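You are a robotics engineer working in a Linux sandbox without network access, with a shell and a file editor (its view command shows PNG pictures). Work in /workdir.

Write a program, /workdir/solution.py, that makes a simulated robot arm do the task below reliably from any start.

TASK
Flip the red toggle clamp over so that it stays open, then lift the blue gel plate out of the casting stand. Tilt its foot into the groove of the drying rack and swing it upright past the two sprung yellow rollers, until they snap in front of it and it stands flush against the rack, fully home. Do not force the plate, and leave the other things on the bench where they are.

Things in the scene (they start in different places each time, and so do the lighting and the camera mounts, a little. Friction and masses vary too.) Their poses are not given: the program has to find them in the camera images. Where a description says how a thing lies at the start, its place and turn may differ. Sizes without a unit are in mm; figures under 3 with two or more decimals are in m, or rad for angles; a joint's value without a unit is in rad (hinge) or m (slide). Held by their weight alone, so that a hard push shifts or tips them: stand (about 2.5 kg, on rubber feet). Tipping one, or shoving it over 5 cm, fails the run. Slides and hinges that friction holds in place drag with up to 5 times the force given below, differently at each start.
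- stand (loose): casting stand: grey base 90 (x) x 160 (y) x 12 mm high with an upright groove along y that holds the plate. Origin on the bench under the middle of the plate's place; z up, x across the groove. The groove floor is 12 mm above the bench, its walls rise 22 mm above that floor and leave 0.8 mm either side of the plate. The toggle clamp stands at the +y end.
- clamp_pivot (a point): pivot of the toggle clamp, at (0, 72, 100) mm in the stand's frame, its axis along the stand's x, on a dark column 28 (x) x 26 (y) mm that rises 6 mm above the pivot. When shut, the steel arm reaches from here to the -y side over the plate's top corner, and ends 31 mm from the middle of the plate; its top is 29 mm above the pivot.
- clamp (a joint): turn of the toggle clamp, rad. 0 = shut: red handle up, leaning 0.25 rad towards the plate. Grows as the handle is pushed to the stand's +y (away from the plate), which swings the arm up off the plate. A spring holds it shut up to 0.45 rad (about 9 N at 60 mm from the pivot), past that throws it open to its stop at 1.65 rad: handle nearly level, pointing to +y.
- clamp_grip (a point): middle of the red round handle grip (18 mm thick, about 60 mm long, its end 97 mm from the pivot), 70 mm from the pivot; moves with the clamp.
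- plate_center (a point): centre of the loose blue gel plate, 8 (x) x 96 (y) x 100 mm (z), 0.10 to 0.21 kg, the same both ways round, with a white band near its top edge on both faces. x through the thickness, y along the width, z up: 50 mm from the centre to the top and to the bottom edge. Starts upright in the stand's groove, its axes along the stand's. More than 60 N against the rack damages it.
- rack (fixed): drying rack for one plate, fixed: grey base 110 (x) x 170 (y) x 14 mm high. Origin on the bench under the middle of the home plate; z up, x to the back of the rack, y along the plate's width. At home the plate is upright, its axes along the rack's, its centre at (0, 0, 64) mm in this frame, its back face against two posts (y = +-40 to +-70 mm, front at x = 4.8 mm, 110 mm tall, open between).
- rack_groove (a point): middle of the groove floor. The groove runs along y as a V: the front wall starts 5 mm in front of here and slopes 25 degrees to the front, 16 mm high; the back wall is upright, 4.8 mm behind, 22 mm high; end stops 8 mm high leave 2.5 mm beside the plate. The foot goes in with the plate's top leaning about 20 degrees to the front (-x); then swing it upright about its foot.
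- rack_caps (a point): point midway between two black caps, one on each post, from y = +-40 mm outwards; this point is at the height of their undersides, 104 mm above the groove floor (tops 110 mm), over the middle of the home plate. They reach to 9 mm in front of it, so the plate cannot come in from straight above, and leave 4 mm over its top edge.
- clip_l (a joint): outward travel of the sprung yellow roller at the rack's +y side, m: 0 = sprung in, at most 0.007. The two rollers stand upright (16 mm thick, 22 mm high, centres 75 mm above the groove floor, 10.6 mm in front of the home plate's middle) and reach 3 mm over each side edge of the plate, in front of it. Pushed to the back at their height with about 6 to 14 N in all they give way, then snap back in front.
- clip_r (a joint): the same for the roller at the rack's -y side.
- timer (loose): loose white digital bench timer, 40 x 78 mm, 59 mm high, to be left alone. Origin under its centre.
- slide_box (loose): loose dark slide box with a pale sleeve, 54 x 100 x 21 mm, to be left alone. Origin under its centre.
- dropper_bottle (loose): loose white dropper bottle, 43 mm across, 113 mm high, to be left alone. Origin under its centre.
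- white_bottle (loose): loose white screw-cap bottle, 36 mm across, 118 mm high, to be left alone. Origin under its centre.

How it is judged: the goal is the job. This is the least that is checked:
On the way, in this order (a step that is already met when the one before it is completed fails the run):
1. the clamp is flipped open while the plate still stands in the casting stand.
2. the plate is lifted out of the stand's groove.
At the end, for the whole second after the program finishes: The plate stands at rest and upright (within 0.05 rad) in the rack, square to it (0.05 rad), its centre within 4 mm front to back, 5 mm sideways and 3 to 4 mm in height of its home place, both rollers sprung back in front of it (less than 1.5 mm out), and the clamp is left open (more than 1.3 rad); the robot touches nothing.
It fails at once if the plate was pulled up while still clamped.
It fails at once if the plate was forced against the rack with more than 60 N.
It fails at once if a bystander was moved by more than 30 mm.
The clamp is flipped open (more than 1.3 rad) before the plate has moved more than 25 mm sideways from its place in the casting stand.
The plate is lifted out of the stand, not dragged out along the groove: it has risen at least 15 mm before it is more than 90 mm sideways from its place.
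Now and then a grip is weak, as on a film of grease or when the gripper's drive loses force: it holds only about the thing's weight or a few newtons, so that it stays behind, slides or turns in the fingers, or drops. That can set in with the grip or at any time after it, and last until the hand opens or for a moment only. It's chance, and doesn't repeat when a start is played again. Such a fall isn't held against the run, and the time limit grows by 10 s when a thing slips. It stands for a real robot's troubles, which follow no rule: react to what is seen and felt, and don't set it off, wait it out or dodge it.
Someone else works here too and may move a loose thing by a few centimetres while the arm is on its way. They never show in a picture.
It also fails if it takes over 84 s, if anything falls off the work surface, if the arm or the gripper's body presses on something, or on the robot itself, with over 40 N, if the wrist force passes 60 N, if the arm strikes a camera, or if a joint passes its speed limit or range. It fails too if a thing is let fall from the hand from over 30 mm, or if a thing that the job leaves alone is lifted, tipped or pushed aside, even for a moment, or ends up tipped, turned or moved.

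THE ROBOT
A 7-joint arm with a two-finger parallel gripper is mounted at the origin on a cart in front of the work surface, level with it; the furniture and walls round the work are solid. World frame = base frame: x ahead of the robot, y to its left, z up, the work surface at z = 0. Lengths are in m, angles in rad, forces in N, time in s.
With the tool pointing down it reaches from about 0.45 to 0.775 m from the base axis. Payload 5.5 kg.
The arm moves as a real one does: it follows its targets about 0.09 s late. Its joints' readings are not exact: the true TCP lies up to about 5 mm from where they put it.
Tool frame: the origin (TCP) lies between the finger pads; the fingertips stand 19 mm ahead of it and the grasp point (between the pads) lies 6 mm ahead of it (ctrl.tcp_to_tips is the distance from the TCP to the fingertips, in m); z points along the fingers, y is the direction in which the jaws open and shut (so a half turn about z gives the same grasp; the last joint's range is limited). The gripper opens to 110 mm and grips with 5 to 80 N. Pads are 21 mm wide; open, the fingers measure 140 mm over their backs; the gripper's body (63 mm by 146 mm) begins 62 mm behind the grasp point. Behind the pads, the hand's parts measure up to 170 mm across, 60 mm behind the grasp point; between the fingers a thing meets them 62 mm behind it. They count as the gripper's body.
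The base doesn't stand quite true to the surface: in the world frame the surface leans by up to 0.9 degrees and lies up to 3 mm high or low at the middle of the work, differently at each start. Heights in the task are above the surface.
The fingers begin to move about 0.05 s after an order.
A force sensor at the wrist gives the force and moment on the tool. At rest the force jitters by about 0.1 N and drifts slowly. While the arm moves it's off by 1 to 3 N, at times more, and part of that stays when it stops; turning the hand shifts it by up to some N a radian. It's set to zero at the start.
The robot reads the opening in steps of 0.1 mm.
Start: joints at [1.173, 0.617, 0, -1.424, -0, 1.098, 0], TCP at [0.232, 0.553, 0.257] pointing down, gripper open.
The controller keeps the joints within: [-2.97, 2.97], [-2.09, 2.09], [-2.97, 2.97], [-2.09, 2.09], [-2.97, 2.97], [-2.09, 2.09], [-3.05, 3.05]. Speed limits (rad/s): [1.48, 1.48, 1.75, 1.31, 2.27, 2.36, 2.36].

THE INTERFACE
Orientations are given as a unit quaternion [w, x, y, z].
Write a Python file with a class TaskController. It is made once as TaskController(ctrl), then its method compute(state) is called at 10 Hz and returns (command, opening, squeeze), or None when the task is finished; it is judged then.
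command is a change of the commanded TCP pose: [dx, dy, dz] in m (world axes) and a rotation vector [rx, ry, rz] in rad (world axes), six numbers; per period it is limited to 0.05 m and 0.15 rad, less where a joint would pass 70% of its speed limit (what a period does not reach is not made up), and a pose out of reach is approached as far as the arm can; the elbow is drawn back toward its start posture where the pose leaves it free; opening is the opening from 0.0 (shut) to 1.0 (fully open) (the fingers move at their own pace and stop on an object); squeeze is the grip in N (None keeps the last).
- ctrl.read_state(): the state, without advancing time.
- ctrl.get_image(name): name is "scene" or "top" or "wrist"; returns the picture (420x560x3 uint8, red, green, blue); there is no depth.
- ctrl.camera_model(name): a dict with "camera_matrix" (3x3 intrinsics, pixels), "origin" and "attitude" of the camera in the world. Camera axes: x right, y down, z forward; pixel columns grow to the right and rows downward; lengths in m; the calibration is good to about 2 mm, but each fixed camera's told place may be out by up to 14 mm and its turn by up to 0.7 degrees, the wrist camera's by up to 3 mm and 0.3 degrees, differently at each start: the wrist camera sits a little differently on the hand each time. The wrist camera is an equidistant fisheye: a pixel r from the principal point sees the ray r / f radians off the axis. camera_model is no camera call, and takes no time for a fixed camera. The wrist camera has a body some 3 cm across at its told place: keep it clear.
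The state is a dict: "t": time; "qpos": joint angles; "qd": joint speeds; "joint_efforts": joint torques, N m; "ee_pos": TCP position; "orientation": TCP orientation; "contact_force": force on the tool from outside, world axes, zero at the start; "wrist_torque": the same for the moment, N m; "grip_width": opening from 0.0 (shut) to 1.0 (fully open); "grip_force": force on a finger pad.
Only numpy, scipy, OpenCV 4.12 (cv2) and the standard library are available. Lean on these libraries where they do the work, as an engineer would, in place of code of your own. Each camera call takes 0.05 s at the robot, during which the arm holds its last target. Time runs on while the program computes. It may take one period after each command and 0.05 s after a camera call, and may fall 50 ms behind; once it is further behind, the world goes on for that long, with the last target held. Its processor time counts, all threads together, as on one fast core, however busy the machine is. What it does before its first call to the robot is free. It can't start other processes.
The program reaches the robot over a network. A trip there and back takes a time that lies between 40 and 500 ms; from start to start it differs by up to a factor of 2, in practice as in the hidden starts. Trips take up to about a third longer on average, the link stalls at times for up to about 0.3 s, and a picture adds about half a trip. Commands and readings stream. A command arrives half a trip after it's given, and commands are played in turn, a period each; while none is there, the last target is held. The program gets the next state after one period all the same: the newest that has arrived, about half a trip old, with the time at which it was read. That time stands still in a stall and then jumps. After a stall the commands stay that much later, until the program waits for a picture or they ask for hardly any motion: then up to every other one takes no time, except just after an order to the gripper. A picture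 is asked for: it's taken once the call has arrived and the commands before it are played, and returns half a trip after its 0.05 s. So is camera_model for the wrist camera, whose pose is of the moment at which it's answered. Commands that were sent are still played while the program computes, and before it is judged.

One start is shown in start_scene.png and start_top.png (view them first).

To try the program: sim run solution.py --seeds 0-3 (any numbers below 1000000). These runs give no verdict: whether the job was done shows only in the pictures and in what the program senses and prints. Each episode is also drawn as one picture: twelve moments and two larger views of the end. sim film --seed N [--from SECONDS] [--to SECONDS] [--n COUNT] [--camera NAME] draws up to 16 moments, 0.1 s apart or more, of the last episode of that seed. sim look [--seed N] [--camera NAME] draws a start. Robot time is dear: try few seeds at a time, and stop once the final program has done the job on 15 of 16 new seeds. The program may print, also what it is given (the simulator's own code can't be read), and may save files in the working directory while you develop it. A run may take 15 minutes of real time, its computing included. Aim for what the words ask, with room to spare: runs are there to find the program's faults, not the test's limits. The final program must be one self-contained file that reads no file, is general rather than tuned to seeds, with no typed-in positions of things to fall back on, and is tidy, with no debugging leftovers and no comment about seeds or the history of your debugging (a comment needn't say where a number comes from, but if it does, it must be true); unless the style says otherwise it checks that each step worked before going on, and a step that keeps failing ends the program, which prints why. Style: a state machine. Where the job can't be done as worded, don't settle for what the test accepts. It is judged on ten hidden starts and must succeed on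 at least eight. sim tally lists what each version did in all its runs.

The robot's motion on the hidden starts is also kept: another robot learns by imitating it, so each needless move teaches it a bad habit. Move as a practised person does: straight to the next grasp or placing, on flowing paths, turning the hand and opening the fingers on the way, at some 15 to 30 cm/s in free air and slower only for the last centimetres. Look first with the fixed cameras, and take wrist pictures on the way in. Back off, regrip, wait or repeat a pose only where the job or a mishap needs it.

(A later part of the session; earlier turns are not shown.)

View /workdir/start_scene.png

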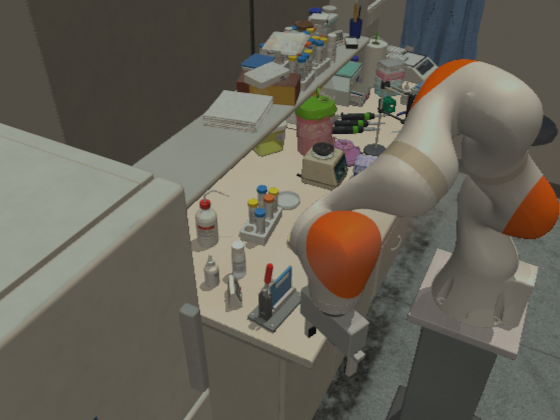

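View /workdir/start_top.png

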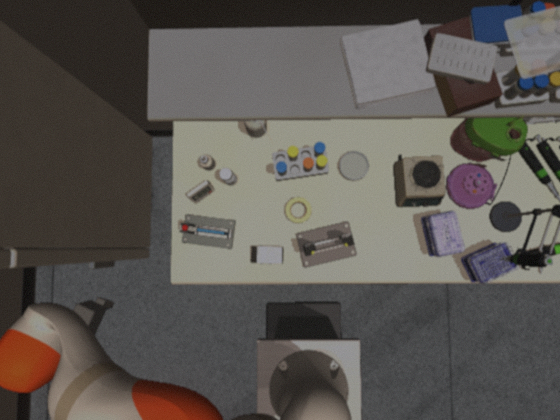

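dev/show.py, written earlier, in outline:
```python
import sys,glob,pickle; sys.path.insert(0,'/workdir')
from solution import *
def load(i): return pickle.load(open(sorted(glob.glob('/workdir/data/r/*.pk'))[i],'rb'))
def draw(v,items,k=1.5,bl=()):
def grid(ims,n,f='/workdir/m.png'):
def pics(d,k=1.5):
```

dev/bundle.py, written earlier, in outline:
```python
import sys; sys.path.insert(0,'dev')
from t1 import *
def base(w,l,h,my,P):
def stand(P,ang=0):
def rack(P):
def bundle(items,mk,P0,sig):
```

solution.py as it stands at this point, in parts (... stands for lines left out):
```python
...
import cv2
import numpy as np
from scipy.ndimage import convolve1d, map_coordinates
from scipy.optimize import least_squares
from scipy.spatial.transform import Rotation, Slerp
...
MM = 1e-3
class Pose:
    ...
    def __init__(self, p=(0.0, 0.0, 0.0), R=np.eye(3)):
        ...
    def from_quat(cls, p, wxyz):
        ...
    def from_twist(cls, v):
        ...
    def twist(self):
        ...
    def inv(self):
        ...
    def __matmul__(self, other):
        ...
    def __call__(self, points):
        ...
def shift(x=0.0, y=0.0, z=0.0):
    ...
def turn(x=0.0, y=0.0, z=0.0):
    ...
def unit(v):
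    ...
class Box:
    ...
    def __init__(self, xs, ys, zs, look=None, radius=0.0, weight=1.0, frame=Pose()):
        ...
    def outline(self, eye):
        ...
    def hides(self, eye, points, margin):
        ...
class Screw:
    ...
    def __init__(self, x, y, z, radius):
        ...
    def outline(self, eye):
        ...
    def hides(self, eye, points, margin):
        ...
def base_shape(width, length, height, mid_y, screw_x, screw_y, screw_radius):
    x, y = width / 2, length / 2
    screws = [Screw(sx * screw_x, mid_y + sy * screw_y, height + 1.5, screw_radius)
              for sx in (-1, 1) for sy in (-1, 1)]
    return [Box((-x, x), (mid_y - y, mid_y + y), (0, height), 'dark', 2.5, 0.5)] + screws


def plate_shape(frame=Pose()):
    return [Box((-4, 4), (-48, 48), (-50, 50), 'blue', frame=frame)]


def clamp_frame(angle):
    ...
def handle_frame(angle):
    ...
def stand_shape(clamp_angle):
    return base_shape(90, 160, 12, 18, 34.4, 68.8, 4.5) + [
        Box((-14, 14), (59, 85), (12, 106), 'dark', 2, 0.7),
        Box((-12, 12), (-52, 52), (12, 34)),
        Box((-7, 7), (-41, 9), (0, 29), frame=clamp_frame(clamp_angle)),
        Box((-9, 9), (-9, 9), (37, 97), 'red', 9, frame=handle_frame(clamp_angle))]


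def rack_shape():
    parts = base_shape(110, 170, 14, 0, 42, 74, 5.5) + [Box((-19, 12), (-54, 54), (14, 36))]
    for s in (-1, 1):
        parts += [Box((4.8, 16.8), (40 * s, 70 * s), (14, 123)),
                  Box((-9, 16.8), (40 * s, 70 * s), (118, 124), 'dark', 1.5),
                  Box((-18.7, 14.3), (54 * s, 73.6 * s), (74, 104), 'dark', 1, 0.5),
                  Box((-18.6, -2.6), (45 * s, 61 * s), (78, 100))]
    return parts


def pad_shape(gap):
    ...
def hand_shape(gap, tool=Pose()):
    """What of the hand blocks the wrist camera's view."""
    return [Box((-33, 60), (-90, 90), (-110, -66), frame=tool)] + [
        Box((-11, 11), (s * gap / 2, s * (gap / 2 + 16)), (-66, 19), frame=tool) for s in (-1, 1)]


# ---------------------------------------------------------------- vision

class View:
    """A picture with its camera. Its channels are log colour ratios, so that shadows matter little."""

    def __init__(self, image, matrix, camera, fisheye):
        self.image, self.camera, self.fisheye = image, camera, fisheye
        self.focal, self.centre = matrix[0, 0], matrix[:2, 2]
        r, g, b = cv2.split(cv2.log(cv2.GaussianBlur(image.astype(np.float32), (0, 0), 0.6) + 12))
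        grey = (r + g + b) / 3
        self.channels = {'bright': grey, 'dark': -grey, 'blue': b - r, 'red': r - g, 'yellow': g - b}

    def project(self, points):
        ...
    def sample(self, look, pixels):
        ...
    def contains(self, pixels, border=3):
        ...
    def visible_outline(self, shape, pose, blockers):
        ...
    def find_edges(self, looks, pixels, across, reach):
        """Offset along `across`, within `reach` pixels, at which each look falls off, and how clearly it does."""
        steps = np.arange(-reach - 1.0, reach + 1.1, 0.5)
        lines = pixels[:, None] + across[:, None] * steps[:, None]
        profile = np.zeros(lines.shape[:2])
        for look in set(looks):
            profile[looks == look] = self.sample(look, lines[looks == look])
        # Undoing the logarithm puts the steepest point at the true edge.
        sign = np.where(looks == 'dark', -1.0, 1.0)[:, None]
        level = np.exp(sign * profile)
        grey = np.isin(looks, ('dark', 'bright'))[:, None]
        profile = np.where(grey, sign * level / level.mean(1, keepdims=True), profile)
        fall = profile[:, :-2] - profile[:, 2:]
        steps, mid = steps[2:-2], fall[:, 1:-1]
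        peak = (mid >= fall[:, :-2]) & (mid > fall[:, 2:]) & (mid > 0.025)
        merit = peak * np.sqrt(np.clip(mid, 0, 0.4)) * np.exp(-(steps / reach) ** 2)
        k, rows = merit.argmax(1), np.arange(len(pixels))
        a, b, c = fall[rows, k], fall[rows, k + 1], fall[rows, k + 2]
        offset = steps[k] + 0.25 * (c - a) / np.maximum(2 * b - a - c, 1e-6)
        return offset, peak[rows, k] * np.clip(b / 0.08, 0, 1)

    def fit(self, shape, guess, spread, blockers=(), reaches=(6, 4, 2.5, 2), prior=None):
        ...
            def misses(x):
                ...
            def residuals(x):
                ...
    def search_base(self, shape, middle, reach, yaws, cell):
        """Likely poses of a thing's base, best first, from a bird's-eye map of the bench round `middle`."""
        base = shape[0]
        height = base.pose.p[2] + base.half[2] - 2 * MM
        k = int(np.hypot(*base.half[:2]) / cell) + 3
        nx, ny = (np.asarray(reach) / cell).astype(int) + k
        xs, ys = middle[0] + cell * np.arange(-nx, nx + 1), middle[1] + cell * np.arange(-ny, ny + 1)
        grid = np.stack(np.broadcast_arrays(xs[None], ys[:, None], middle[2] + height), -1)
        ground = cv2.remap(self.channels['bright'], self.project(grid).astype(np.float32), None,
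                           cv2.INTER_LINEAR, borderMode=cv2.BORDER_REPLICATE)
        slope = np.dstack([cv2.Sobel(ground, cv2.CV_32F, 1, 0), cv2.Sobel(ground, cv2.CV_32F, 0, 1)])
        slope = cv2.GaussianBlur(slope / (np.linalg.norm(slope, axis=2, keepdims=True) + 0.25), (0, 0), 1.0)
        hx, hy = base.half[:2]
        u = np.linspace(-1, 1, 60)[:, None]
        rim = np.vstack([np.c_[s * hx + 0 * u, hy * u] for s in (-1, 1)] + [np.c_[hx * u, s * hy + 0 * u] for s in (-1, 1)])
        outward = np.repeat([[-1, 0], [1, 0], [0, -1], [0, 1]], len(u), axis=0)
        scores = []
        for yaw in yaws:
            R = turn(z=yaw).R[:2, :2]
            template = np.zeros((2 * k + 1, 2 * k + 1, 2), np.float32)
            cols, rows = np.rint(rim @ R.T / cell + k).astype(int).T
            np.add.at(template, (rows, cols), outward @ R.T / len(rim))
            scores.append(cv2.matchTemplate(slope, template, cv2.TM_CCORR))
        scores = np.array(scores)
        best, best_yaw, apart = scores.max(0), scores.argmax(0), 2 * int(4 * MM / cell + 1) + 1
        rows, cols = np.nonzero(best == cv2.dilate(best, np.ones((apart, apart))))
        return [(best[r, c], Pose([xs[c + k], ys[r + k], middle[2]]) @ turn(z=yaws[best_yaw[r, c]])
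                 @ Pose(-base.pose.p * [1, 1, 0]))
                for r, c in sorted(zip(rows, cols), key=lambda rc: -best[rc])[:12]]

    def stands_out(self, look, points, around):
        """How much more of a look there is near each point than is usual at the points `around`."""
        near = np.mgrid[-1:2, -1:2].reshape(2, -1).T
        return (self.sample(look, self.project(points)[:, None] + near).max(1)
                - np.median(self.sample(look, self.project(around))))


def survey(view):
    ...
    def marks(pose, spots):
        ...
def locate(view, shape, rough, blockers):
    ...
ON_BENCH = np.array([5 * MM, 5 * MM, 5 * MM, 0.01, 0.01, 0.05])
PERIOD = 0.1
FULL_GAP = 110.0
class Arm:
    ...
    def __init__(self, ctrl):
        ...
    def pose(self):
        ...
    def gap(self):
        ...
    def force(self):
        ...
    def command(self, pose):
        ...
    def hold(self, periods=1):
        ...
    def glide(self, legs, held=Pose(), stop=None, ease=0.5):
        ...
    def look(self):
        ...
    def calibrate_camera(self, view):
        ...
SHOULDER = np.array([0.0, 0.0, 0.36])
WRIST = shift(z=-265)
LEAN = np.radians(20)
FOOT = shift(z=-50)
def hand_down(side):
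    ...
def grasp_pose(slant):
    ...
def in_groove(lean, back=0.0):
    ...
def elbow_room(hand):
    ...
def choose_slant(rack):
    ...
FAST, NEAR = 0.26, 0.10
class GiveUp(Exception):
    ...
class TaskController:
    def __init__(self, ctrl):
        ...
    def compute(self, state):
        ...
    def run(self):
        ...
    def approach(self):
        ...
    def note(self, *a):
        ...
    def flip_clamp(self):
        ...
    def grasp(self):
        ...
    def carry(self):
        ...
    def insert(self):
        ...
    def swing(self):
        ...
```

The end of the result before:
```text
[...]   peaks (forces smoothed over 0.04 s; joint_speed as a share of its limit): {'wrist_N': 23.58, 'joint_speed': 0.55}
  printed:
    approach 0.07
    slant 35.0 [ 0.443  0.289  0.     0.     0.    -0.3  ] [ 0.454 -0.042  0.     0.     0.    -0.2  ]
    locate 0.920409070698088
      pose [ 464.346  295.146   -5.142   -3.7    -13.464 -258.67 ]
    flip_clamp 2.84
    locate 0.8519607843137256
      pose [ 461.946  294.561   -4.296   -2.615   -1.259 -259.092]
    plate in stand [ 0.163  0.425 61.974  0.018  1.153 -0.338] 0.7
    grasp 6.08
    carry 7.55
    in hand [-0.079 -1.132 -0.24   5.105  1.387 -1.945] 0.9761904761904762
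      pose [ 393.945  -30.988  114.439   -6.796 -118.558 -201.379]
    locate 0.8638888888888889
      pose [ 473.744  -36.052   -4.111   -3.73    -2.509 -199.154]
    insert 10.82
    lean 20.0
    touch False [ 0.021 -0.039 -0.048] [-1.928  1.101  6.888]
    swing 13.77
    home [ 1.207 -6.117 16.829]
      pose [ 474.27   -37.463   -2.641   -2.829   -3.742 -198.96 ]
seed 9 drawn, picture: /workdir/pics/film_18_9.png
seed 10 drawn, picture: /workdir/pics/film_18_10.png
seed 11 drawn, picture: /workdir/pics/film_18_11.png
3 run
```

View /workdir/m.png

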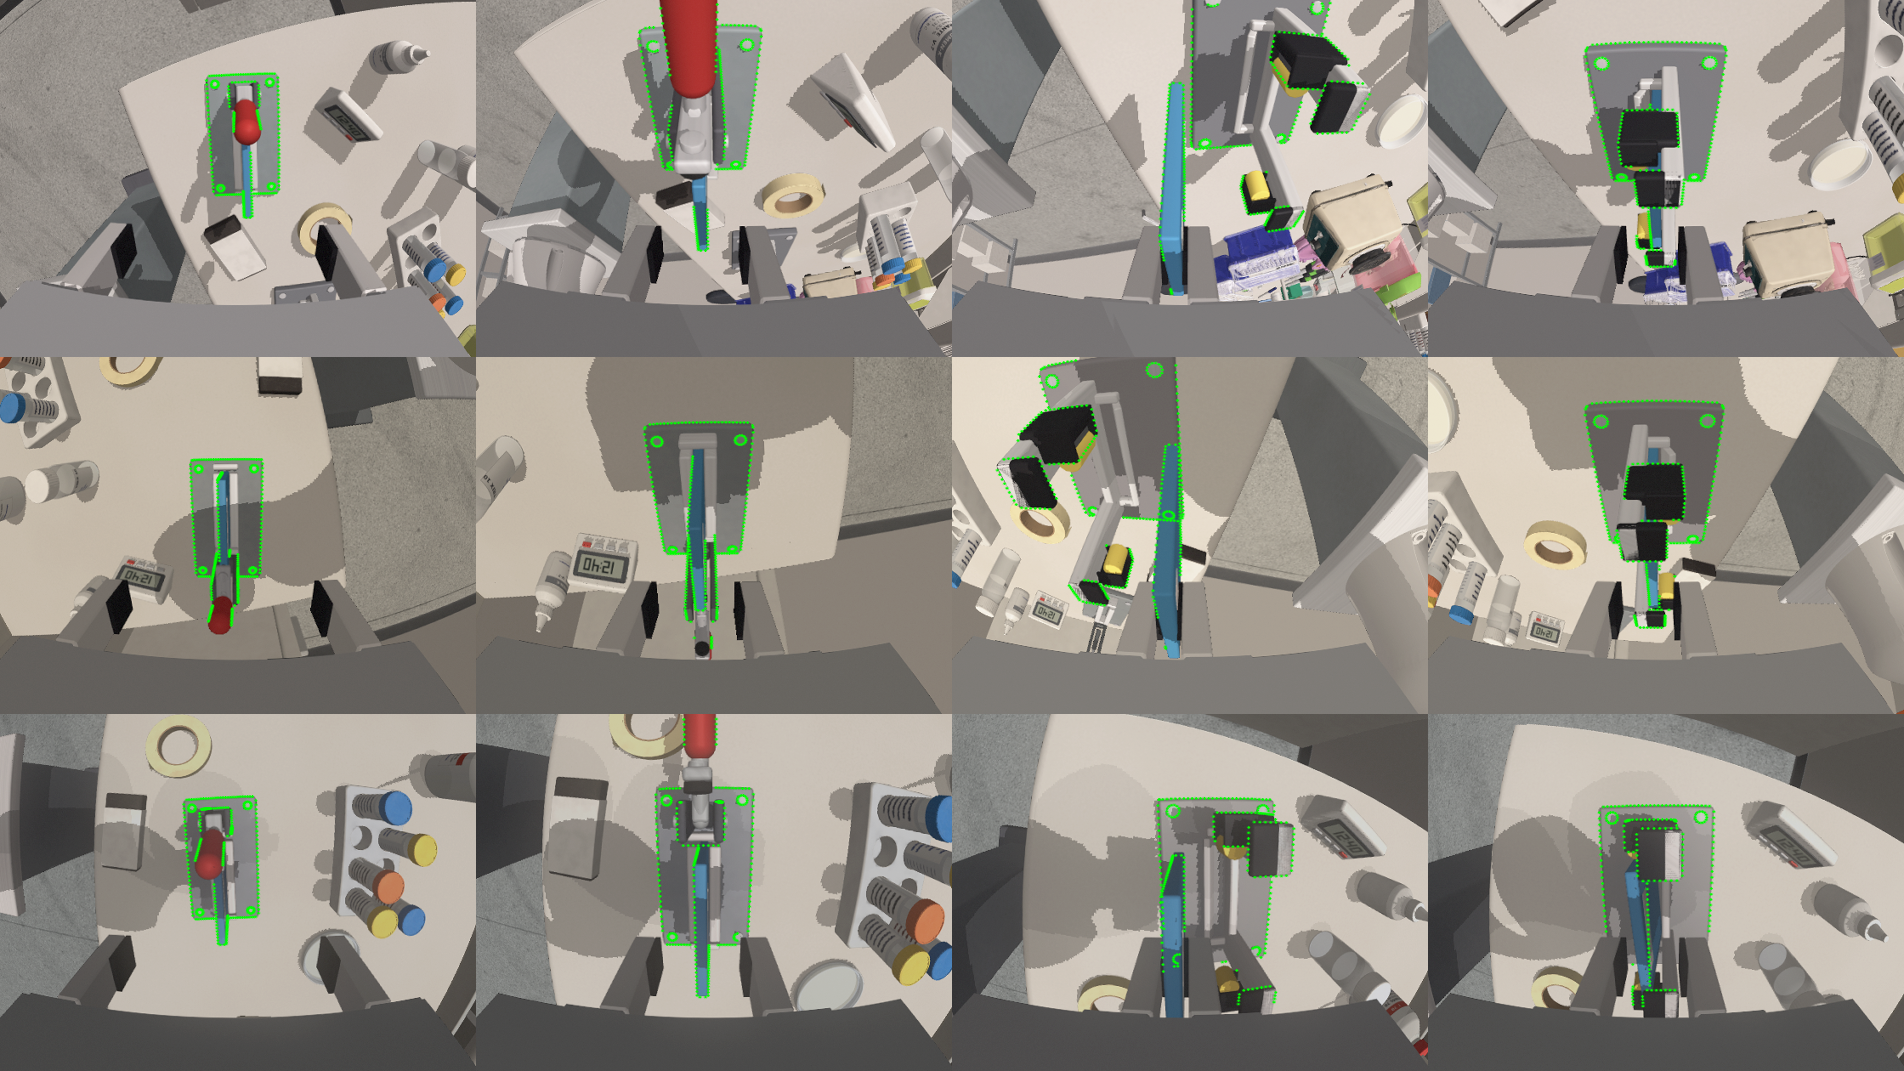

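```bash
cd /workdir; python3 - <<'E'
import sys; sys.path.insert(0,'dev')
from show import *
d=load(-1); P=pics(d,5); Q=pics(load(-4),5)
grid([P[2][500:1900,1100:2000],P[3][500:1900,1000:1900]],2)
table(d,13)
E
```

View /workdir/m.png

```text
13.07 insert [494.9 284.7  93.7] [ 0.6  0.2 -1.8] [-1.4 -0.5  4.6] [ 2.4 38.8 -0.8] 7.9 30.0 [-108.   -8.   13.  -66.]
13.18 insert [495.7 285.   92.7] [-0.2 -0.1 -0.9] [-1.3 -3.7 11.2] [ -6.9 -16.6 -15.7] 7.9 30.0 [-108.   -8.   12.  -66.]
13.27 insert [496.  285.   92.4] [-0.4 -0.1 -0.5] [-1.  -4.  11.2] [-14.  -26.8 -20.4] 7.9 30.0 [-108.   -8.   12.  -66.]
13.38 insert [495.7 284.9  92. ] [-0.1 -0.  -0.4] [-0.3 -0.2  0.7] [-5.5 34.3 -3.5] 7.9 7.0 [-108.   -8.   12.  -66.]
13.47 insert [495.7 284.9  92. ] [ 0.1  0.  -0.8] [-0.6 -0.2  1.1] [-8.5 34.  -3.8] 7.9 7.0 [-108.   -8.   12.  -66.]
13.57 insert [495.7 284.9  92. ] [ 0.2  0.1 -1.2] [-0.5 -0.7  1.7] [-18.1  33.4  -7.4] 7.9 7.0 [-108.   -7.   12.  -66.]
13.68 insert [495.8 284.9  91.7] [ 0.3  0.1 -1.5] [-0.3 -0.9  1.6] [-19.   32.4  -8.1] 7.9 7.0 [-108.   -7.   12.  -66.]
13.78 insert [496.  285.   91.3] [ 0.3  0.1 -1.5] [-0.3 -0.9  1.9] [-20.7  31.9  -7.3] 7.9 7.0 [-108.   -7.   12.  -66.]
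13.88 insert [496.1 285.   90.8] [ 0.3  0.1 -1.5] [-0.2 -1.   1.9] [-21.6  30.7  -7.8] 7.9 7.0 [-108.   -7.   12.  -66.]
13.97 swing  [496.3 285.   90.4] [ 0.1  0.1 -0.8] [-1.  -1.9  5.5] [-31.7  23.6 -11.6] 7.9 7.0 [-108.   -7.   12.  -67.]
14.07 swing  [496.6 285.1  90. ] [-0.1  0.  -0.1] [-3.4 -3.2 12.3] [-48.3  24.3 -14.1] 7.9 7.0 [-108.   -7.   12.  -67.]
14.17 swing  [496.7 285.2  89.8] [-0.2 -0.   0.2] [-3.7 -2.9 11.8] [-44.2  27.9 -12.4] 7.9 7.0 [-108.   -7.   12.  -67.]
14.28 swing  [496.7 285.2  89.9] [0.7 0.2 0.3] [-1.8 -1.6  6.1] [-35.6  29.9  -8.7] 7.9 7.0 [-108.   -7.   12.  -67.]
14.37 swing  [496.6 285.1  90. ] [2.4 0.7 0.7] [-0.6 -1.3  2.8] [-33.8  29.4  -8.8] 7.9 14.0 [-108.   -7.   12.  -67.]
14.47 swing  [496.8 285.2  90.1] [4.  1.2 1.1] [-1.1 -1.5  2.8] [-33.3  23.2  -6.6] 7.9 14.0 [-107.   -7.   13.  -67.]
14.57 swing  [497.4 285.4  90.2] [5.1 1.5 1.4] [-3.4 -2.8  5.2] [-55.9  55.1   3.1] 7.9 14.0 [-107.   -7.   14.  -67.]
14.67 swing  [498.8 285.6  90.6] [5.6 1.7 1.4] [-6.8 -5.   7.3] [-84.8 103.9  11.8] 8.0 14.1 [-106.   -6.   16.  -68.]
14.78 swing  [500.8 286.1  91.1] [5.4 1.8 1.2] [-3.7 -4.8  6.4] [-93.8  63.5   7.6] 8.0 14.1 [-104.   -6.   18.  -69.]
14.88 swing  [502.4 286.3  91.5] [5.6 2.  1.1] [ -9.1 -10.6  11.5] [-185.7  136.2   -0.8] 8.0 14.2 [-103.   -6.   21.  -70.]
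14.97 swing  [504.  286.6  91.7] [5.9 2.3 1.1] [-13.5 -13.2  14.4] [-231.8  216.3   -1.6] 8.3 14.3 [-102.   -5.   23.  -70.]
15.07 swing  [505.6 286.7  92. ] [6.  2.7 1.1] [-12.6 -17.8  14.7] [-317.3  197.4  -18.5] 8.6 14.3 [-100.   -5.   25.  -71.]
15.17 swing  [507.  286.9  92.2] [6.5 3.  1. ] [-18.4 -21.5  16.9] [-382.7  322.7  -13.2] 8.7 14.3 [-99.  -4.  27. -72.]
15.27 swing  [508.6 287.1  92.3] [6.8 3.4 1. ] [-17.3 -26.3  13.7] [-481.1  300.2  -22.4] 8.9 14.4 [-97.  -4.  30. -72.]
15.38 swing  [510.5 287.3  92.4] [6.7 3.6 1. ] [-20.8 -28.1  12.2] [-516.8  358.   -13. ] 9.0 14.5 [-96.  -4.  32. -73.]
15.47 swing  [513.5 289.7  93.1] [5.1 1.6 0.3] [-5.3 -1.3 -1.2] [-40.9  95.9  22.7] 7.9 14.0 [-94.  -3.  34. -74.]
15.57 swing  [514.6 290.1  92.9] [4.7 1.5 0.5] [-14.9  -5.3   2.1] [-110.3  270.8   31.6] 8.4 14.2 [-93.  -3.  37. -74.]
15.67 swing  [515.5 290.2  92.8] [4.4 1.5 0.6] [-23.8 -10.1   8.5] [-191.2  441.2   31.6] 9.0 14.1 [-91.  -3.  39. -74.]
15.77 swing  [516.6 289.8  92.6] [3.9 2.  0.7] [-23.6 -22.8   9.1] [-415.6  429.3   29. ] 10.4 14.3 [-90.  -2.  40. -75.]
15.88 swing  [517.7 289.3  92.6] [3.5 2.7 0.8] [-20.9 -31.3   8.3] [-563.8  387.5   34. ] 12.0 14.6 [-89.  -2.  41. -75.]
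15.97 swing  [518.4 289.2  92.5] [3.4 3.1 0.8] [-20.4 -32.8   6.4] [-602.5  376.1   37.6] 13.3 14.7 [-89.  -2.  42. -75.]
16.07 swing  [519.  289.2  92.5] [3.4 3.1 0.8] [-20.9 -33.5   5.9] [-607.1  372.3   42.8] 14.4 14.7 [-88.  -2.  43. -75.]
16.18 swing  [519.6 289.4  92.4] [3.1 3.1 0.9] [-20.7 -33.4   4.4] [-610.4  370.3   49.1] 15.6 14.7 [-88.  -2.  44. -76.]
16.27 swing  [520.2 289.5  92.4] [2.5 2.9 0.9] [-20.6 -33.4   3.8] [-607.8  365.5   55.5] 16.9 14.7 [-87.  -1.  44. -76.]
16.38 swing  [520.7 289.6  92.3] [1.9 2.8 0.9] [-20.2 -33.8   2.6] [-614.5  360.8   58.6] 18.1 14.7 [-87.  -1.  45. -76.]
16.48 swing  [521.  289.7  92.3] [1.7 2.7 1. ] [-20.1 -34.    2.4] [-619.5  360.5   64.1] 18.7 14.8 [-87.  -1.  45. -76.]
16.57 swing  [521.  289.8  92.3] [1.6 2.7 1. ] [-20.3 -33.9   2.1] [-609.6  364.5   63.6] 18.8 14.8 [-87.  -1.  45. -76.]
16.68 swing  [521.  289.8  92.3] [1.6 2.7 1. ] [-20.6 -34.    2.6] [-614.9  362.9   62.2] 18.8 14.7 [-87.  -1.  45. -76.]
16.77 swing  [521.  289.8  92.3] [1.6 2.7 1. ] [-20.6 -34.1   2.7] [-612.1  364.    62.4] 18.8 14.8 [-87.  -1.  45. -76.]
16.87 swing  [521.4 290.4  92.4] [1.2 2.1 0.8] [-0.6  1.1 -1.8] [2.6 1.  3.3] 21.9 0.2 [-87.  -1.  45. -76.]
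16.98 swing  [522.7 292.5  93.3] [-0.1 -0.   0. ] [-0.1  0.2 -0.1] [-0.4 -0.8  0.6] 29.2 0.0 [-86.  -1.  45. -76.]
17.07 swing  [522.7 292.5  93.3] [-0.1 -0.1  1.5] [-0.2  0.1 -0.1] [-3.6 -0.9  1.1] 29.9 0.0 [-86.  -1.  45. -76.]
17.17 swing  [522.7 292.5  93.3] [-0.  -0.2  7.5] [-0.1  0.2 -0.2] [-3.4  1.8 -0.7] 30.0 0.0 [-86.  -1.  45. -76.]
17.27 swing  [522.7 292.5  93.6] [ 0.  -0.4 18.5] [-0.3  0.2 -0.6] [-4.5 -3.5  1.2] 30.0 0.0 [-86.  -1.  45. -76.]
17.37 swing  [522.7 292.4  95.4] [ 0.1 -0.6 30.4] [-0.1 -0.1 -1.4] [-4.   1.2 -0.6] 30.0 0.0 [-86.  -1.  45. -76.]
17.48 swing  [522.7 292.3 101.9] [ 0.2 -0.7 37.6] [-0.2  0.5 -1.1] [-4.5  0.1 -1. ] 30.0 0.0 [-86.  -1.  46. -76.]
17.57 swing  [522.8 292.1 112.7] [ 0.1 -0.7 38. ] [-0.1 -0.4 -1.1] [-1.2 -1.9  1.2] 30.0 0.0 [-86.  -0.  47. -77.]
17.68 swing  [522.9 291.9 126. ] [ 0.  -0.6 30.7] [ 0.1 -0.4 -0.3] [-1.9 -1.2  0.6] 30.0 0.0 [-86.  -0.  48. -77.]
17.77 swing  [523.  291.7 139.3] [-0.1 -0.4 18.9] [ 0.1 -0.7  0.8] [-3.7 -0.2 -0.3] 30.0 0.0 [-86.  -0.  49. -77.]
17.87 swing  [523.1 291.6 149.3] [-0.2 -0.3  9. ] [0.2 0.6 0.3] [-3.4 -2.5 -0.4] 30.0 0.0 [-86.  -0.  51. -77.]
17.97        [523.1 291.4 155.7] [-0.2 -0.2  2.6] [0.1 0.7 1.3] [-2.8 -1.7  2.1] 30.0 0.0 [-86.  -0.  51. -77.]
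```

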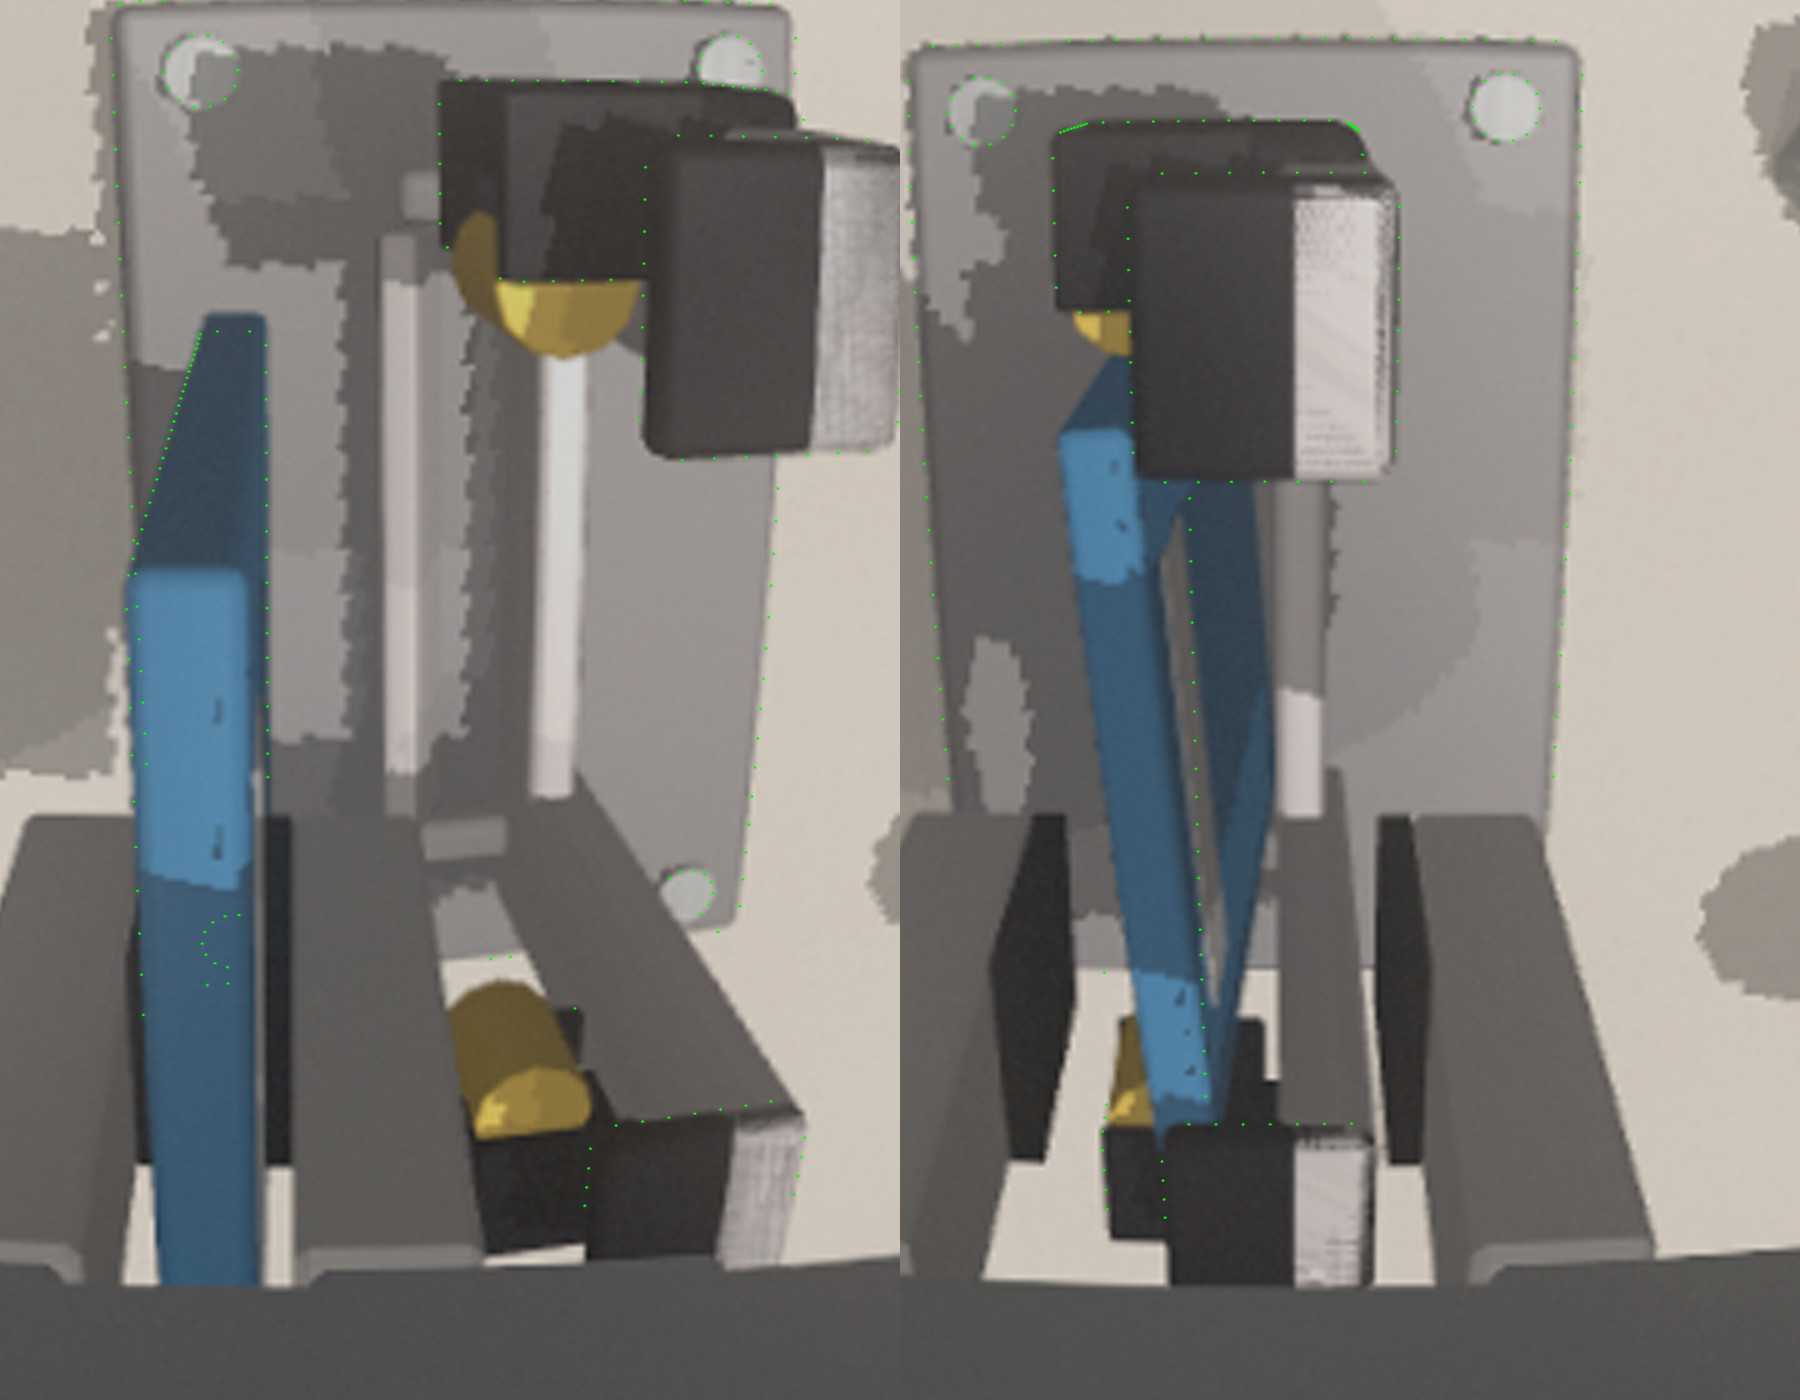

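```bash
cd /workdir; cat > dev/bundle.py <<'E'
import sys; sys.path.insert(0,'dev')
from show import *
import glob
np.set_printoptions(precision=2)
def base(w,l,h,my,P):
    x,y=w/2+P['grow'],l/2+P['grow']
    return [Box((-x,x),(my-y,my+y),(P['z0'],h),'dark',P['br'],.3)]+[Screw(sx*P['sx'],my+sy*P['sy'],h+P['sz'],P['sr']) for sx in(-1,1) for sy in (-1,1)]
def plate(P,f=Pose()): return [Box((-P['pt'],P['pt']),(-48,48),(-50,50),'blue',P['pr'],frame=f)]
def stand(P,ang=0):
    return base(90,160,12,P['my'],P)+[Box((-P['cx'],P['cx']),(59,85),(12,106),'dark',P['cr'],.7),Box((-12,12),(-54,54),(12,34)),Box((-9,9),(-43,9),(0,33),frame=clamp_frame(ang)),Box((-P['hr'],P['hr']),(-P['hr'],P['hr']),(37,97),'red',P['hr'],frame=handle_frame(ang))]+plate(P,shift(z=62))
def rack(P,k=0):
    parts=base(110,170,14,0,P)+[Box((-19,12),(-54,54),(14,36))]
    for s in(-1,1):
        parts+=[Box((4.8,16.8),(40*s,70*s),(14,123)),Box((P['cf'],P['cb']),(P['ci']*s,P['co']*s),(118,124),'dark',P['cr']),Box((P['hf'],P['hb']),(P['hi']*s,P['ho']*s),(P['hl'],P['ht']),'dark',P['hr'],.5),Box((-18.6,-2.6),(45*s,61*s),(78,100))]
    return parts
def bundle(items,mk,P0,sig,sp=ON_BENCH*2):
    P0=dict(P0,f=0,u=0,v=0); sig=dict(dict(f=3,u=3,v=3),**sig)
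    keys=list(P0); p0=np.array([P0[k] for k in keys],float); sg=np.array([sig.get(k,1.5) for k in keys]); n=len(keys)
    x=np.zeros(n+6*len(items))
    def allpts(sh,eye): return np.vstack([p.outline(eye)[0] for p in sh if p.look])
    def setK(v,P): v.focal=325.1923+P['f']; v.centre=np.array([276.8232+P['u'],211.2459+P['v']])
    for reach in (4,3,2,2,2):
        P=dict(zip(keys,p0+sg*x[:n])); A=[];B=[];rms=[]
        for i,(v,g,bl,arg) in enumerate(items):
            setK(v,P)
            pose=g@Pose.from_twist(x[n+6*i:n+6*i+6]*sp); sh=mk(P,arg)
            pts,nr,looks,w=v.visible_outline(sh,pose,bl); eye=pose.inv()(v.camera.p)
            ap=allpts(sh,eye); idx=np.array([np.argmin(np.abs(ap-q).sum(1)) for q in pts])
            px=v.project(pose(pts)); al=np.cross(nr,np.where((looks=='bright')[:,None],[0,0,1.],unit(pts-eye)))
            t=unit(v.project(pose(pts+1e-4*al))-px); ac=t[:,::-1]*[1,-1]; ac*=np.sign(np.sum(ac*(v.project(pose(pts+1e-4*nr))-px),1))[:,None]
            off,cl=v.find_edges(looks,px,ac,reach); W=np.sqrt(w*cl/(1+(off/(reach/4))**2)); rms.append(np.median(np.abs(off[cl>0])))
            J=np.zeros((len(pts),len(x)))
            for k in range(n):
                for e in (1e-3,-1e-3):
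                    Q=dict(P);Q[keys[k]]+=e*sg[k]; a2=allpts(mk(Q,arg),eye); setK(v,Q)
                    if len(a2)==len(ap): J[:,k]=np.sum((v.project(pose(a2[idx]))-px)*ac,1)/e; break
            setK(v,P)
            for k in range(6):
                y=x[n+6*i:n+6*i+6].copy(); y[k]+=1e-3; J[:,n+6*i+k]=np.sum((v.project((g@Pose.from_twist(y*sp))(pts))-px)*ac,1)/1e-3
            A.append(J*W[:,None]*2);B.append(off*W*2)
        A=np.vstack(A+[np.eye(len(x))]);B=np.concatenate(B+[-x]); x+=np.linalg.lstsq(A,B,rcond=None)[0]
    sd=np.sqrt(np.diag(np.linalg.inv(A.T@A)))[:n]*sg
    print({k:(round(float(a),2),round(float(b),2)) for k,a,b in zip(keys,p0+sg*x[:n],sd)},np.mean(rms))
    for i,(v,g,bl,_) in enumerate(items): print((g@Pose.from_twist(x[n+6*i:n+6*i+6]*sp)).twist()*1e3)
PS=dict(grow=0,z0=0,br=2.5,sx=34.4,sy=68.8,sz=1.5,sr=4.5,my=18,cr=1.5,cx=14,hr=9,pt=4,pr=1); PR=dict(grow=0,z0=0,br=2.5,sx=42,sy=74,sz=1.5,sr=5.5,cf=-9,ci=40,cb=16.8,co=70,cr=1.5,hf=-18.7,hb=14.3,hi=54,ho=73.6,hl=74,ht=104,hr=1)
if __name__=='__main__':
    SI,RI=[],[]
    for i in range(len(glob.glob('data/r/*.pk'))):
        d=load(i); K=d['models']['wrist']['camera_matrix']; N=d['notes']
        mk=lambda n:(View(d['shots'][n[0]][1],K,n[1],True),n[3])
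        hs=lambda n:hand_shape(n[5],n[4])
        SI+=[mk(N[0])+(hs(N[0]),0),mk(N[1])+(hs(N[1]),1.65)]
        RI+=[mk(N[3])+(hs(N[3])+plate_shape(N[2][3]),0),mk(N[4])+(hs(N[4])+plate_shape(N[4][3]@shift(z=64)),0)]
    for sig in ({},dict(f=1e-3,u=1e-3,v=1e-3)):
        bundle(SI,stand,PS,sig); bundle(RI,rack,PR,dict(sig,cf=.3,ci=.3))
E
python3 dev/bundle.py
```

```text
{'grow': (0.14, 0.12), 'z0': (0.49, 0.7), 'br': (3.59, 0.54), 'sx': (33.95, 0.07), 'sy': (68.06, 0.11), 'sz': (1.61, 0.29), 'sr': (4.49, 0.02), 'my': (17.26, 0.15), 'cr': (2.28, 0.45), 'cx': (14.03, 0.05), 'hr': (8.81, 0.03), 'pt': (3.62, 0.03), 'pr': (1.93, 0.3), 'f': (0.9, 1.23), 'u': (1.38, 0.99), 'v': (-0.6, 1.57)} 0.1776878101973956
[ 515.29 -112.5    -3.28   10.18  -14.83   71.65]
[ 515.44 -111.74   -3.41    7.24  -13.15   69.62]
[ 462.73  295.74   -3.38    1.6    -9.49 -260.15]
[ 461.07  295.74   -3.16   -4.2     0.5  -263.41]
[ 477.65  271.53    3.8     5.77    3.21 -192.38]
[ 477.55  271.39    4.86    9.2    -4.42 -192.04]
[514.79 -36.56   1.12  -0.25   8.9  189.35]
[514.52 -36.03   1.07  -0.9    8.7  188.38]
{'grow': (0.24, 0.18), 'z0': (0.41, 0.7), 'br': (3.97, 0.53), 'sx': (42.06, 0.11), 'sy': (73.94, 0.17), 'sz': (1.65, 0.27), 'sr': (5.61, 0.03), 'cf': (-9.14, 0.15), 'ci': (39.84, 0.12), 'cb': (16.91, 0.17), 'co': (69.87, 0.2), 'cr': (2.22, 0.1), 'hf': (-19.02, 0.14), 'hb': (14.89, 0.16), 'hi': (53.58, 0.19), 'ho': (73.87, 0.19), 'hl': (72.84, 0.23), 'ht': (104.83, 0.18), 'hr': (2.89, 0.29), 'f': (-0.6, 0.83), 'u': (-0.39, 1.01), 'v': (0.9, 1.43)} 0.185668016165163
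[ 505.07  233.63   -1.63    5.39  -19.5  -181.85]
[ 505.11  232.64   -0.95    6.67  -16.89 -180.22]
[ 474.35  -34.87   -3.84   -2.11   -7.03 -196.84]
[ 474.89  -36.21   -2.64   -0.18   -4.45 -198.  ]
[447.72 -83.79   2.31   1.67  -7.29 225.14]
[447.13 -84.56   2.08   6.    -3.7  225.39]
[522.9  291.9   -0.58  -0.68   1.03 273.12]
[523.04 291.23   0.07   1.79   5.22 275.03]
{'grow': (0.23, 0.11), 'z0': (0.28, 0.69), 'br': (3.65, 0.53), 'sx': (34.0, 0.06), 'sy': (68.15, 0.11), 'sz': (1.52, 0.28), 'sr': (4.49, 0.02), 'my': (17.41, 0.15), 'cr': (2.13, 0.47), 'cx': (14.03, 0.05), 'hr': (8.81, 0.03), 'pt': (3.64, 0.03), 'pr': (1.79, 0.3), 'f': (0.0, 0.0), 'u': (0.0, 0.0), 'v': (-0.0, 0.0)} 0.180922126367488
[ 516.8  -111.67   -2.94   10.72  -18.82   72.64]
[ 516.57 -111.16   -3.3     8.41  -16.89   70.74]
[ 464.49  295.99   -3.      1.12  -13.9  -259.1 ]
[ 462.28  295.88   -3.36   -2.94   -2.47 -260.26]
[ 475.93  270.88    4.28    2.85    7.52 -191.43]
[ 476.3   270.85    4.8     7.82   -1.61 -189.08]
[516.19 -35.61   1.46  -0.07   5.18 190.43]
[515.59 -35.39   1.19   1.19   5.11 189.51]
{'grow': (0.24, 0.18), 'z0': (0.4, 0.7), 'br': (3.91, 0.53), 'sx': (42.07, 0.1), 'sy': (73.97, 0.17), 'sz': (1.67, 0.27), 'sr': (5.61, 0.03), 'cf': (-9.11, 0.15), 'ci': (39.89, 0.12), 'cb': (16.97, 0.16), 'co': (69.97, 0.18), 'cr': (2.22, 0.1), 'hf': (-19.02, 0.13), 'hb': (14.94, 0.15), 'hi': (53.65, 0.18), 'ho': (73.94, 0.18), 'hl': (72.81, 0.23), 'ht': (104.81, 0.18), 'hr': (2.88, 0.29), 'f': (-0.0, 0.0), 'u': (-0.0, 0.0), 'v': (0.0, 0.0)} 0.1833155286182674
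[ 504.58  232.81   -2.01    3.23  -17.88 -183.03]
[ 504.62  231.8    -1.24    4.32  -15.93 -180.45]
[ 473.85  -35.83   -3.84   -4.31   -5.68 -198.37]
[ 474.39  -37.06   -2.43   -2.31   -3.81 -198.81]
[447.82 -82.81   2.45   4.22  -7.59 225.19]
[447.23 -83.55   2.25   8.38  -4.5  224.52]
[522.82 290.94  -0.95  -3.08   2.11 271.96]
[522.96 290.24  -0.24  -0.77   5.7  274.79]
```

```bash
cd /workdir; python3 - <<'E'
s=open('solution.py').read()
def rep(a,b):
    global s
    assert a in s,a
    s=s.replace(a,b)
rep('''Its channels are log colour ratios, so that shadows matter little."""''','''Each look is a channel: a brightness or a colour difference."""''')
rep('''        r, g, b = cv2.split(cv2.log(cv2.GaussianBlur(image.astype(np.float32), (0, 0), 0.6) + 12))
        grey = (r + g + b) / 3
''','''        r, g, b = cv2.split(cv2.GaussianBlur(image.astype(np.float32), (0, 0), 0.6))
        grey = (r + g + b) / 3 + 12
''')
a=s.index("        # Undoing the log"); b=s.index("        fall = profile")
s=s[:a]+"        profile /= self.sample('bright', lines).mean(1, keepdims=True)\n"+s[b:]
rep("cv2.remap(self.channels['bright'],","cv2.remap(cv2.log(self.channels['bright']),")
rep('''        return (self.sample(look, self.project(points)[:, None] + near).max(1)
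                - np.median(self.sample(look, self.project(around))))''','''        usual, light = (np.median(self.sample(c, self.project(around))) for c in (look, 'bright'))
        return (self.sample(look, self.project(points)[:, None] + near).max(1) - usual) / light''')
rep("'dark', 2.5, 0.5)] + screws","'dark', 3.4, 0.3)] + screws")
rep("height + 1.5","height + 1.6")
rep("12, 18, 34.4, 68.8, 4.5","12, 17.4, 34, 68, 4.5"); rep("42, 74, 5.5","42, 74, 5.6")
rep("Box((-9, 16.8), (40 * s, 70 * s), (118, 124), 'dark', 1.5)","Box((-9, 16.8), (40 * s, 70 * s), (118, 124), 'dark', 2.2)")
rep("Box((-18.7, 14.3), (54 * s, 73.6 * s), (74, 104), 'dark', 1, 0.5)","Box((-19, 15), (53.6 * s, 74 * s), (73, 105), 'dark', 3, 0.5)")
rep("(-50, 50), 'blue', frame","(-50, 50), 'blue', 1.2, frame")
open('solution.py','w').write(s)
E
cat > dev/t3.py <<'E'
import sys; sys.path.insert(0,'dev')
from bundle import *
SI=[];PI=[]
for i in range(len(glob.glob('data/r/*.pk'))):
    d=load(i); K=d['models']['wrist']['camera_matrix']; N=d['notes']
    mk=lambda n:(View(d['shots'][n[0]][1],K,n[1],True),n[3]); hs=lambda n:hand_shape(n[5],n[4])
    SI+=[mk(N[0])+(hs(N[0]),0),mk(N[1])+(hs(N[1]),1.65)]
    PI+=[mk(N[2])+(hs(N[2])[:1],0)]
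    for name in ('all','screws','base','caps'):
        sh=rack_shape()
        for j,p in enumerate(sh):
            k='base' if j==0 else 'screws' if j<5 else 'caps'
            if name!='all' and k!=name: p.weight=1e-4
        o=[]
        for n,pl in ((N[3],N[2][3]),(N[4],N[4][3]@shift(z=64))):
            v,g=mk(n); o.append(v.fit(sh,g,ON_BENCH,hs(n)+plate_shape(pl),prior=N[3][3])[0])
        print(i,name,(N[3][3].inv()@o[0]).twist()*1e3,(N[3][3].inv()@o[1]).twist()*1e3)
z=dict(f=1e-3,u=1e-3,v=1e-3)
bundle(SI,stand,dict(PS,my=17.4),z)
bundle(PI,lambda P,a:plate(P),dict(pt=4,pr=1.2),z,np.array([.5e-3,3e-3,1e-3,.01,.005,.005]))
E
python3 dev/t3.py
```

```text
0 all [ 0.22  0.02 -0.02  0.78 -1.    0.92] [ 0.48 -0.98  0.94  1.13  0.7   2.71]
0 screws [ 0.17  0.04  0.51 -1.52 -1.16  0.55] [ 0.39 -1.35 -0.38  0.08  0.11  2.23]
0 base [ 0.17  0.12 -0.11  0.19 -0.07  0.84] [ 0.48 -0.87  0.96  0.53  0.07  2.07]
0 caps [ 0.02 -0.12 -0.16 -0.27  1.17  0.4 ] [ 0.46 -1.    1.01  0.84  0.89  2.68]
1 all [ 0.05  0.22  0.3  -0.26 -3.51  0.9 ] [ 0.84 -0.87  1.73  1.35 -1.44  0.26]
1 screws [ 0.03  0.32  0.5   2.71 -2.21  0.99] [ 0.93 -0.64  1.73  4.36 -2.34  0.7 ]
1 base [-0.24  0.07  0.6  -0.82  0.12 -0.63] [ 0.77 -1.04  1.98 -0.19 -0.62  1.45]
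1 caps [-0.14  0.4   0.29  0.84 -1.68  2.99] [ 0.88 -0.86  1.79  0.65 -1.87 -0.17]
2 all [ 0.   -0.16  0.19  0.43 -3.01 -0.45] [-0.76 -0.8   0.12  5.32  0.17 -0.95]
2 screws [-0.33 -0.4   0.84 -2.12 -0.47 -0.52] [-0.77 -1.27  0.65  2.94  0.21 -0.95]
2 base [-0.23 -0.13  0.4   0.72  0.32 -1.01] [-0.78 -0.82  0.22  3.24  0.89 -1.05]
2 caps [-0.02 -0.57  0.21 -2.   -2.72 -3.1 ] [-0.63 -1.16  0.02  2.6  -0.75 -1.51]
3 all [ 0.13 -0.16 -0.22  0.14  1.05  0.33] [ 0.14 -0.83  0.55  3.24  4.12  2.83]
3 screws [ 0.35 -0.38 -0.62 -0.96 -0.61  0.73] [ 0.12 -1.01  0.02  0.05  0.41  2.65]
3 base [-0.08  0.15 -0.18 -0.07  0.14  2.03] [ 0.16 -0.77  0.83  1.14 -0.03  2.76]
3 caps [ 0.31 -0.13 -0.24  0.42 -0.14  1.13] [ 0.06 -0.62  0.56  4.92  4.6   2.37]
{'grow': (0.19, 0.11), 'z0': (0.34, 0.69), 'br': (3.7, 0.53), 'sx': (33.99, 0.06), 'sy': (68.12, 0.11), 'sz': (1.53, 0.28), 'sr': (4.51, 0.02), 'my': (17.49, 0.14), 'cr': (2.08, 0.46), 'cx': (13.99, 0.05), 'hr': (8.91, 0.03), 'pt': (3.77, 0.03), 'pr': (1.58, 0.29), 'f': (0.0, 0.0), 'u': (0.0, 0.0), 'v': (-0.0, 0.0)} 0.1674552696126465
[ 516.79 -111.73   -2.7    11.15  -19.01   72.69]
[ 516.62 -111.23   -3.12    8.08  -17.31   71.14]
[ 464.51  295.92   -2.85    0.51  -14.06 -258.95]
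[ 462.3   295.91   -3.21   -2.91   -2.86 -260.29]
[ 475.91  270.75    4.38    4.12    7.73 -191.28]
[ 476.29  270.78    4.7     9.22   -2.69 -189.61]
[516.21 -35.68   1.5   -0.82   5.2  190.74]
[515.61 -35.46   1.24   0.06   5.32 189.67]
{'pt': (3.91, 0.05), 'pr': (0.94, 0.58), 'f': (0.0, 0.0), 'u': (0.0, 0.0), 'v': (-0.0, 0.0)} 0.12730876899231666
[ 445.07  228.2   114.72   -7.35 -121.32 -197.78]
[ 394.07  -30.44  114.52   -5.83 -122.04 -197.73]
[ 382.17  -89.43  114.39    4.56 -121.99  198.57]
[ 475.7   276.16  114.12    7.12 -122.95  247.14]
```

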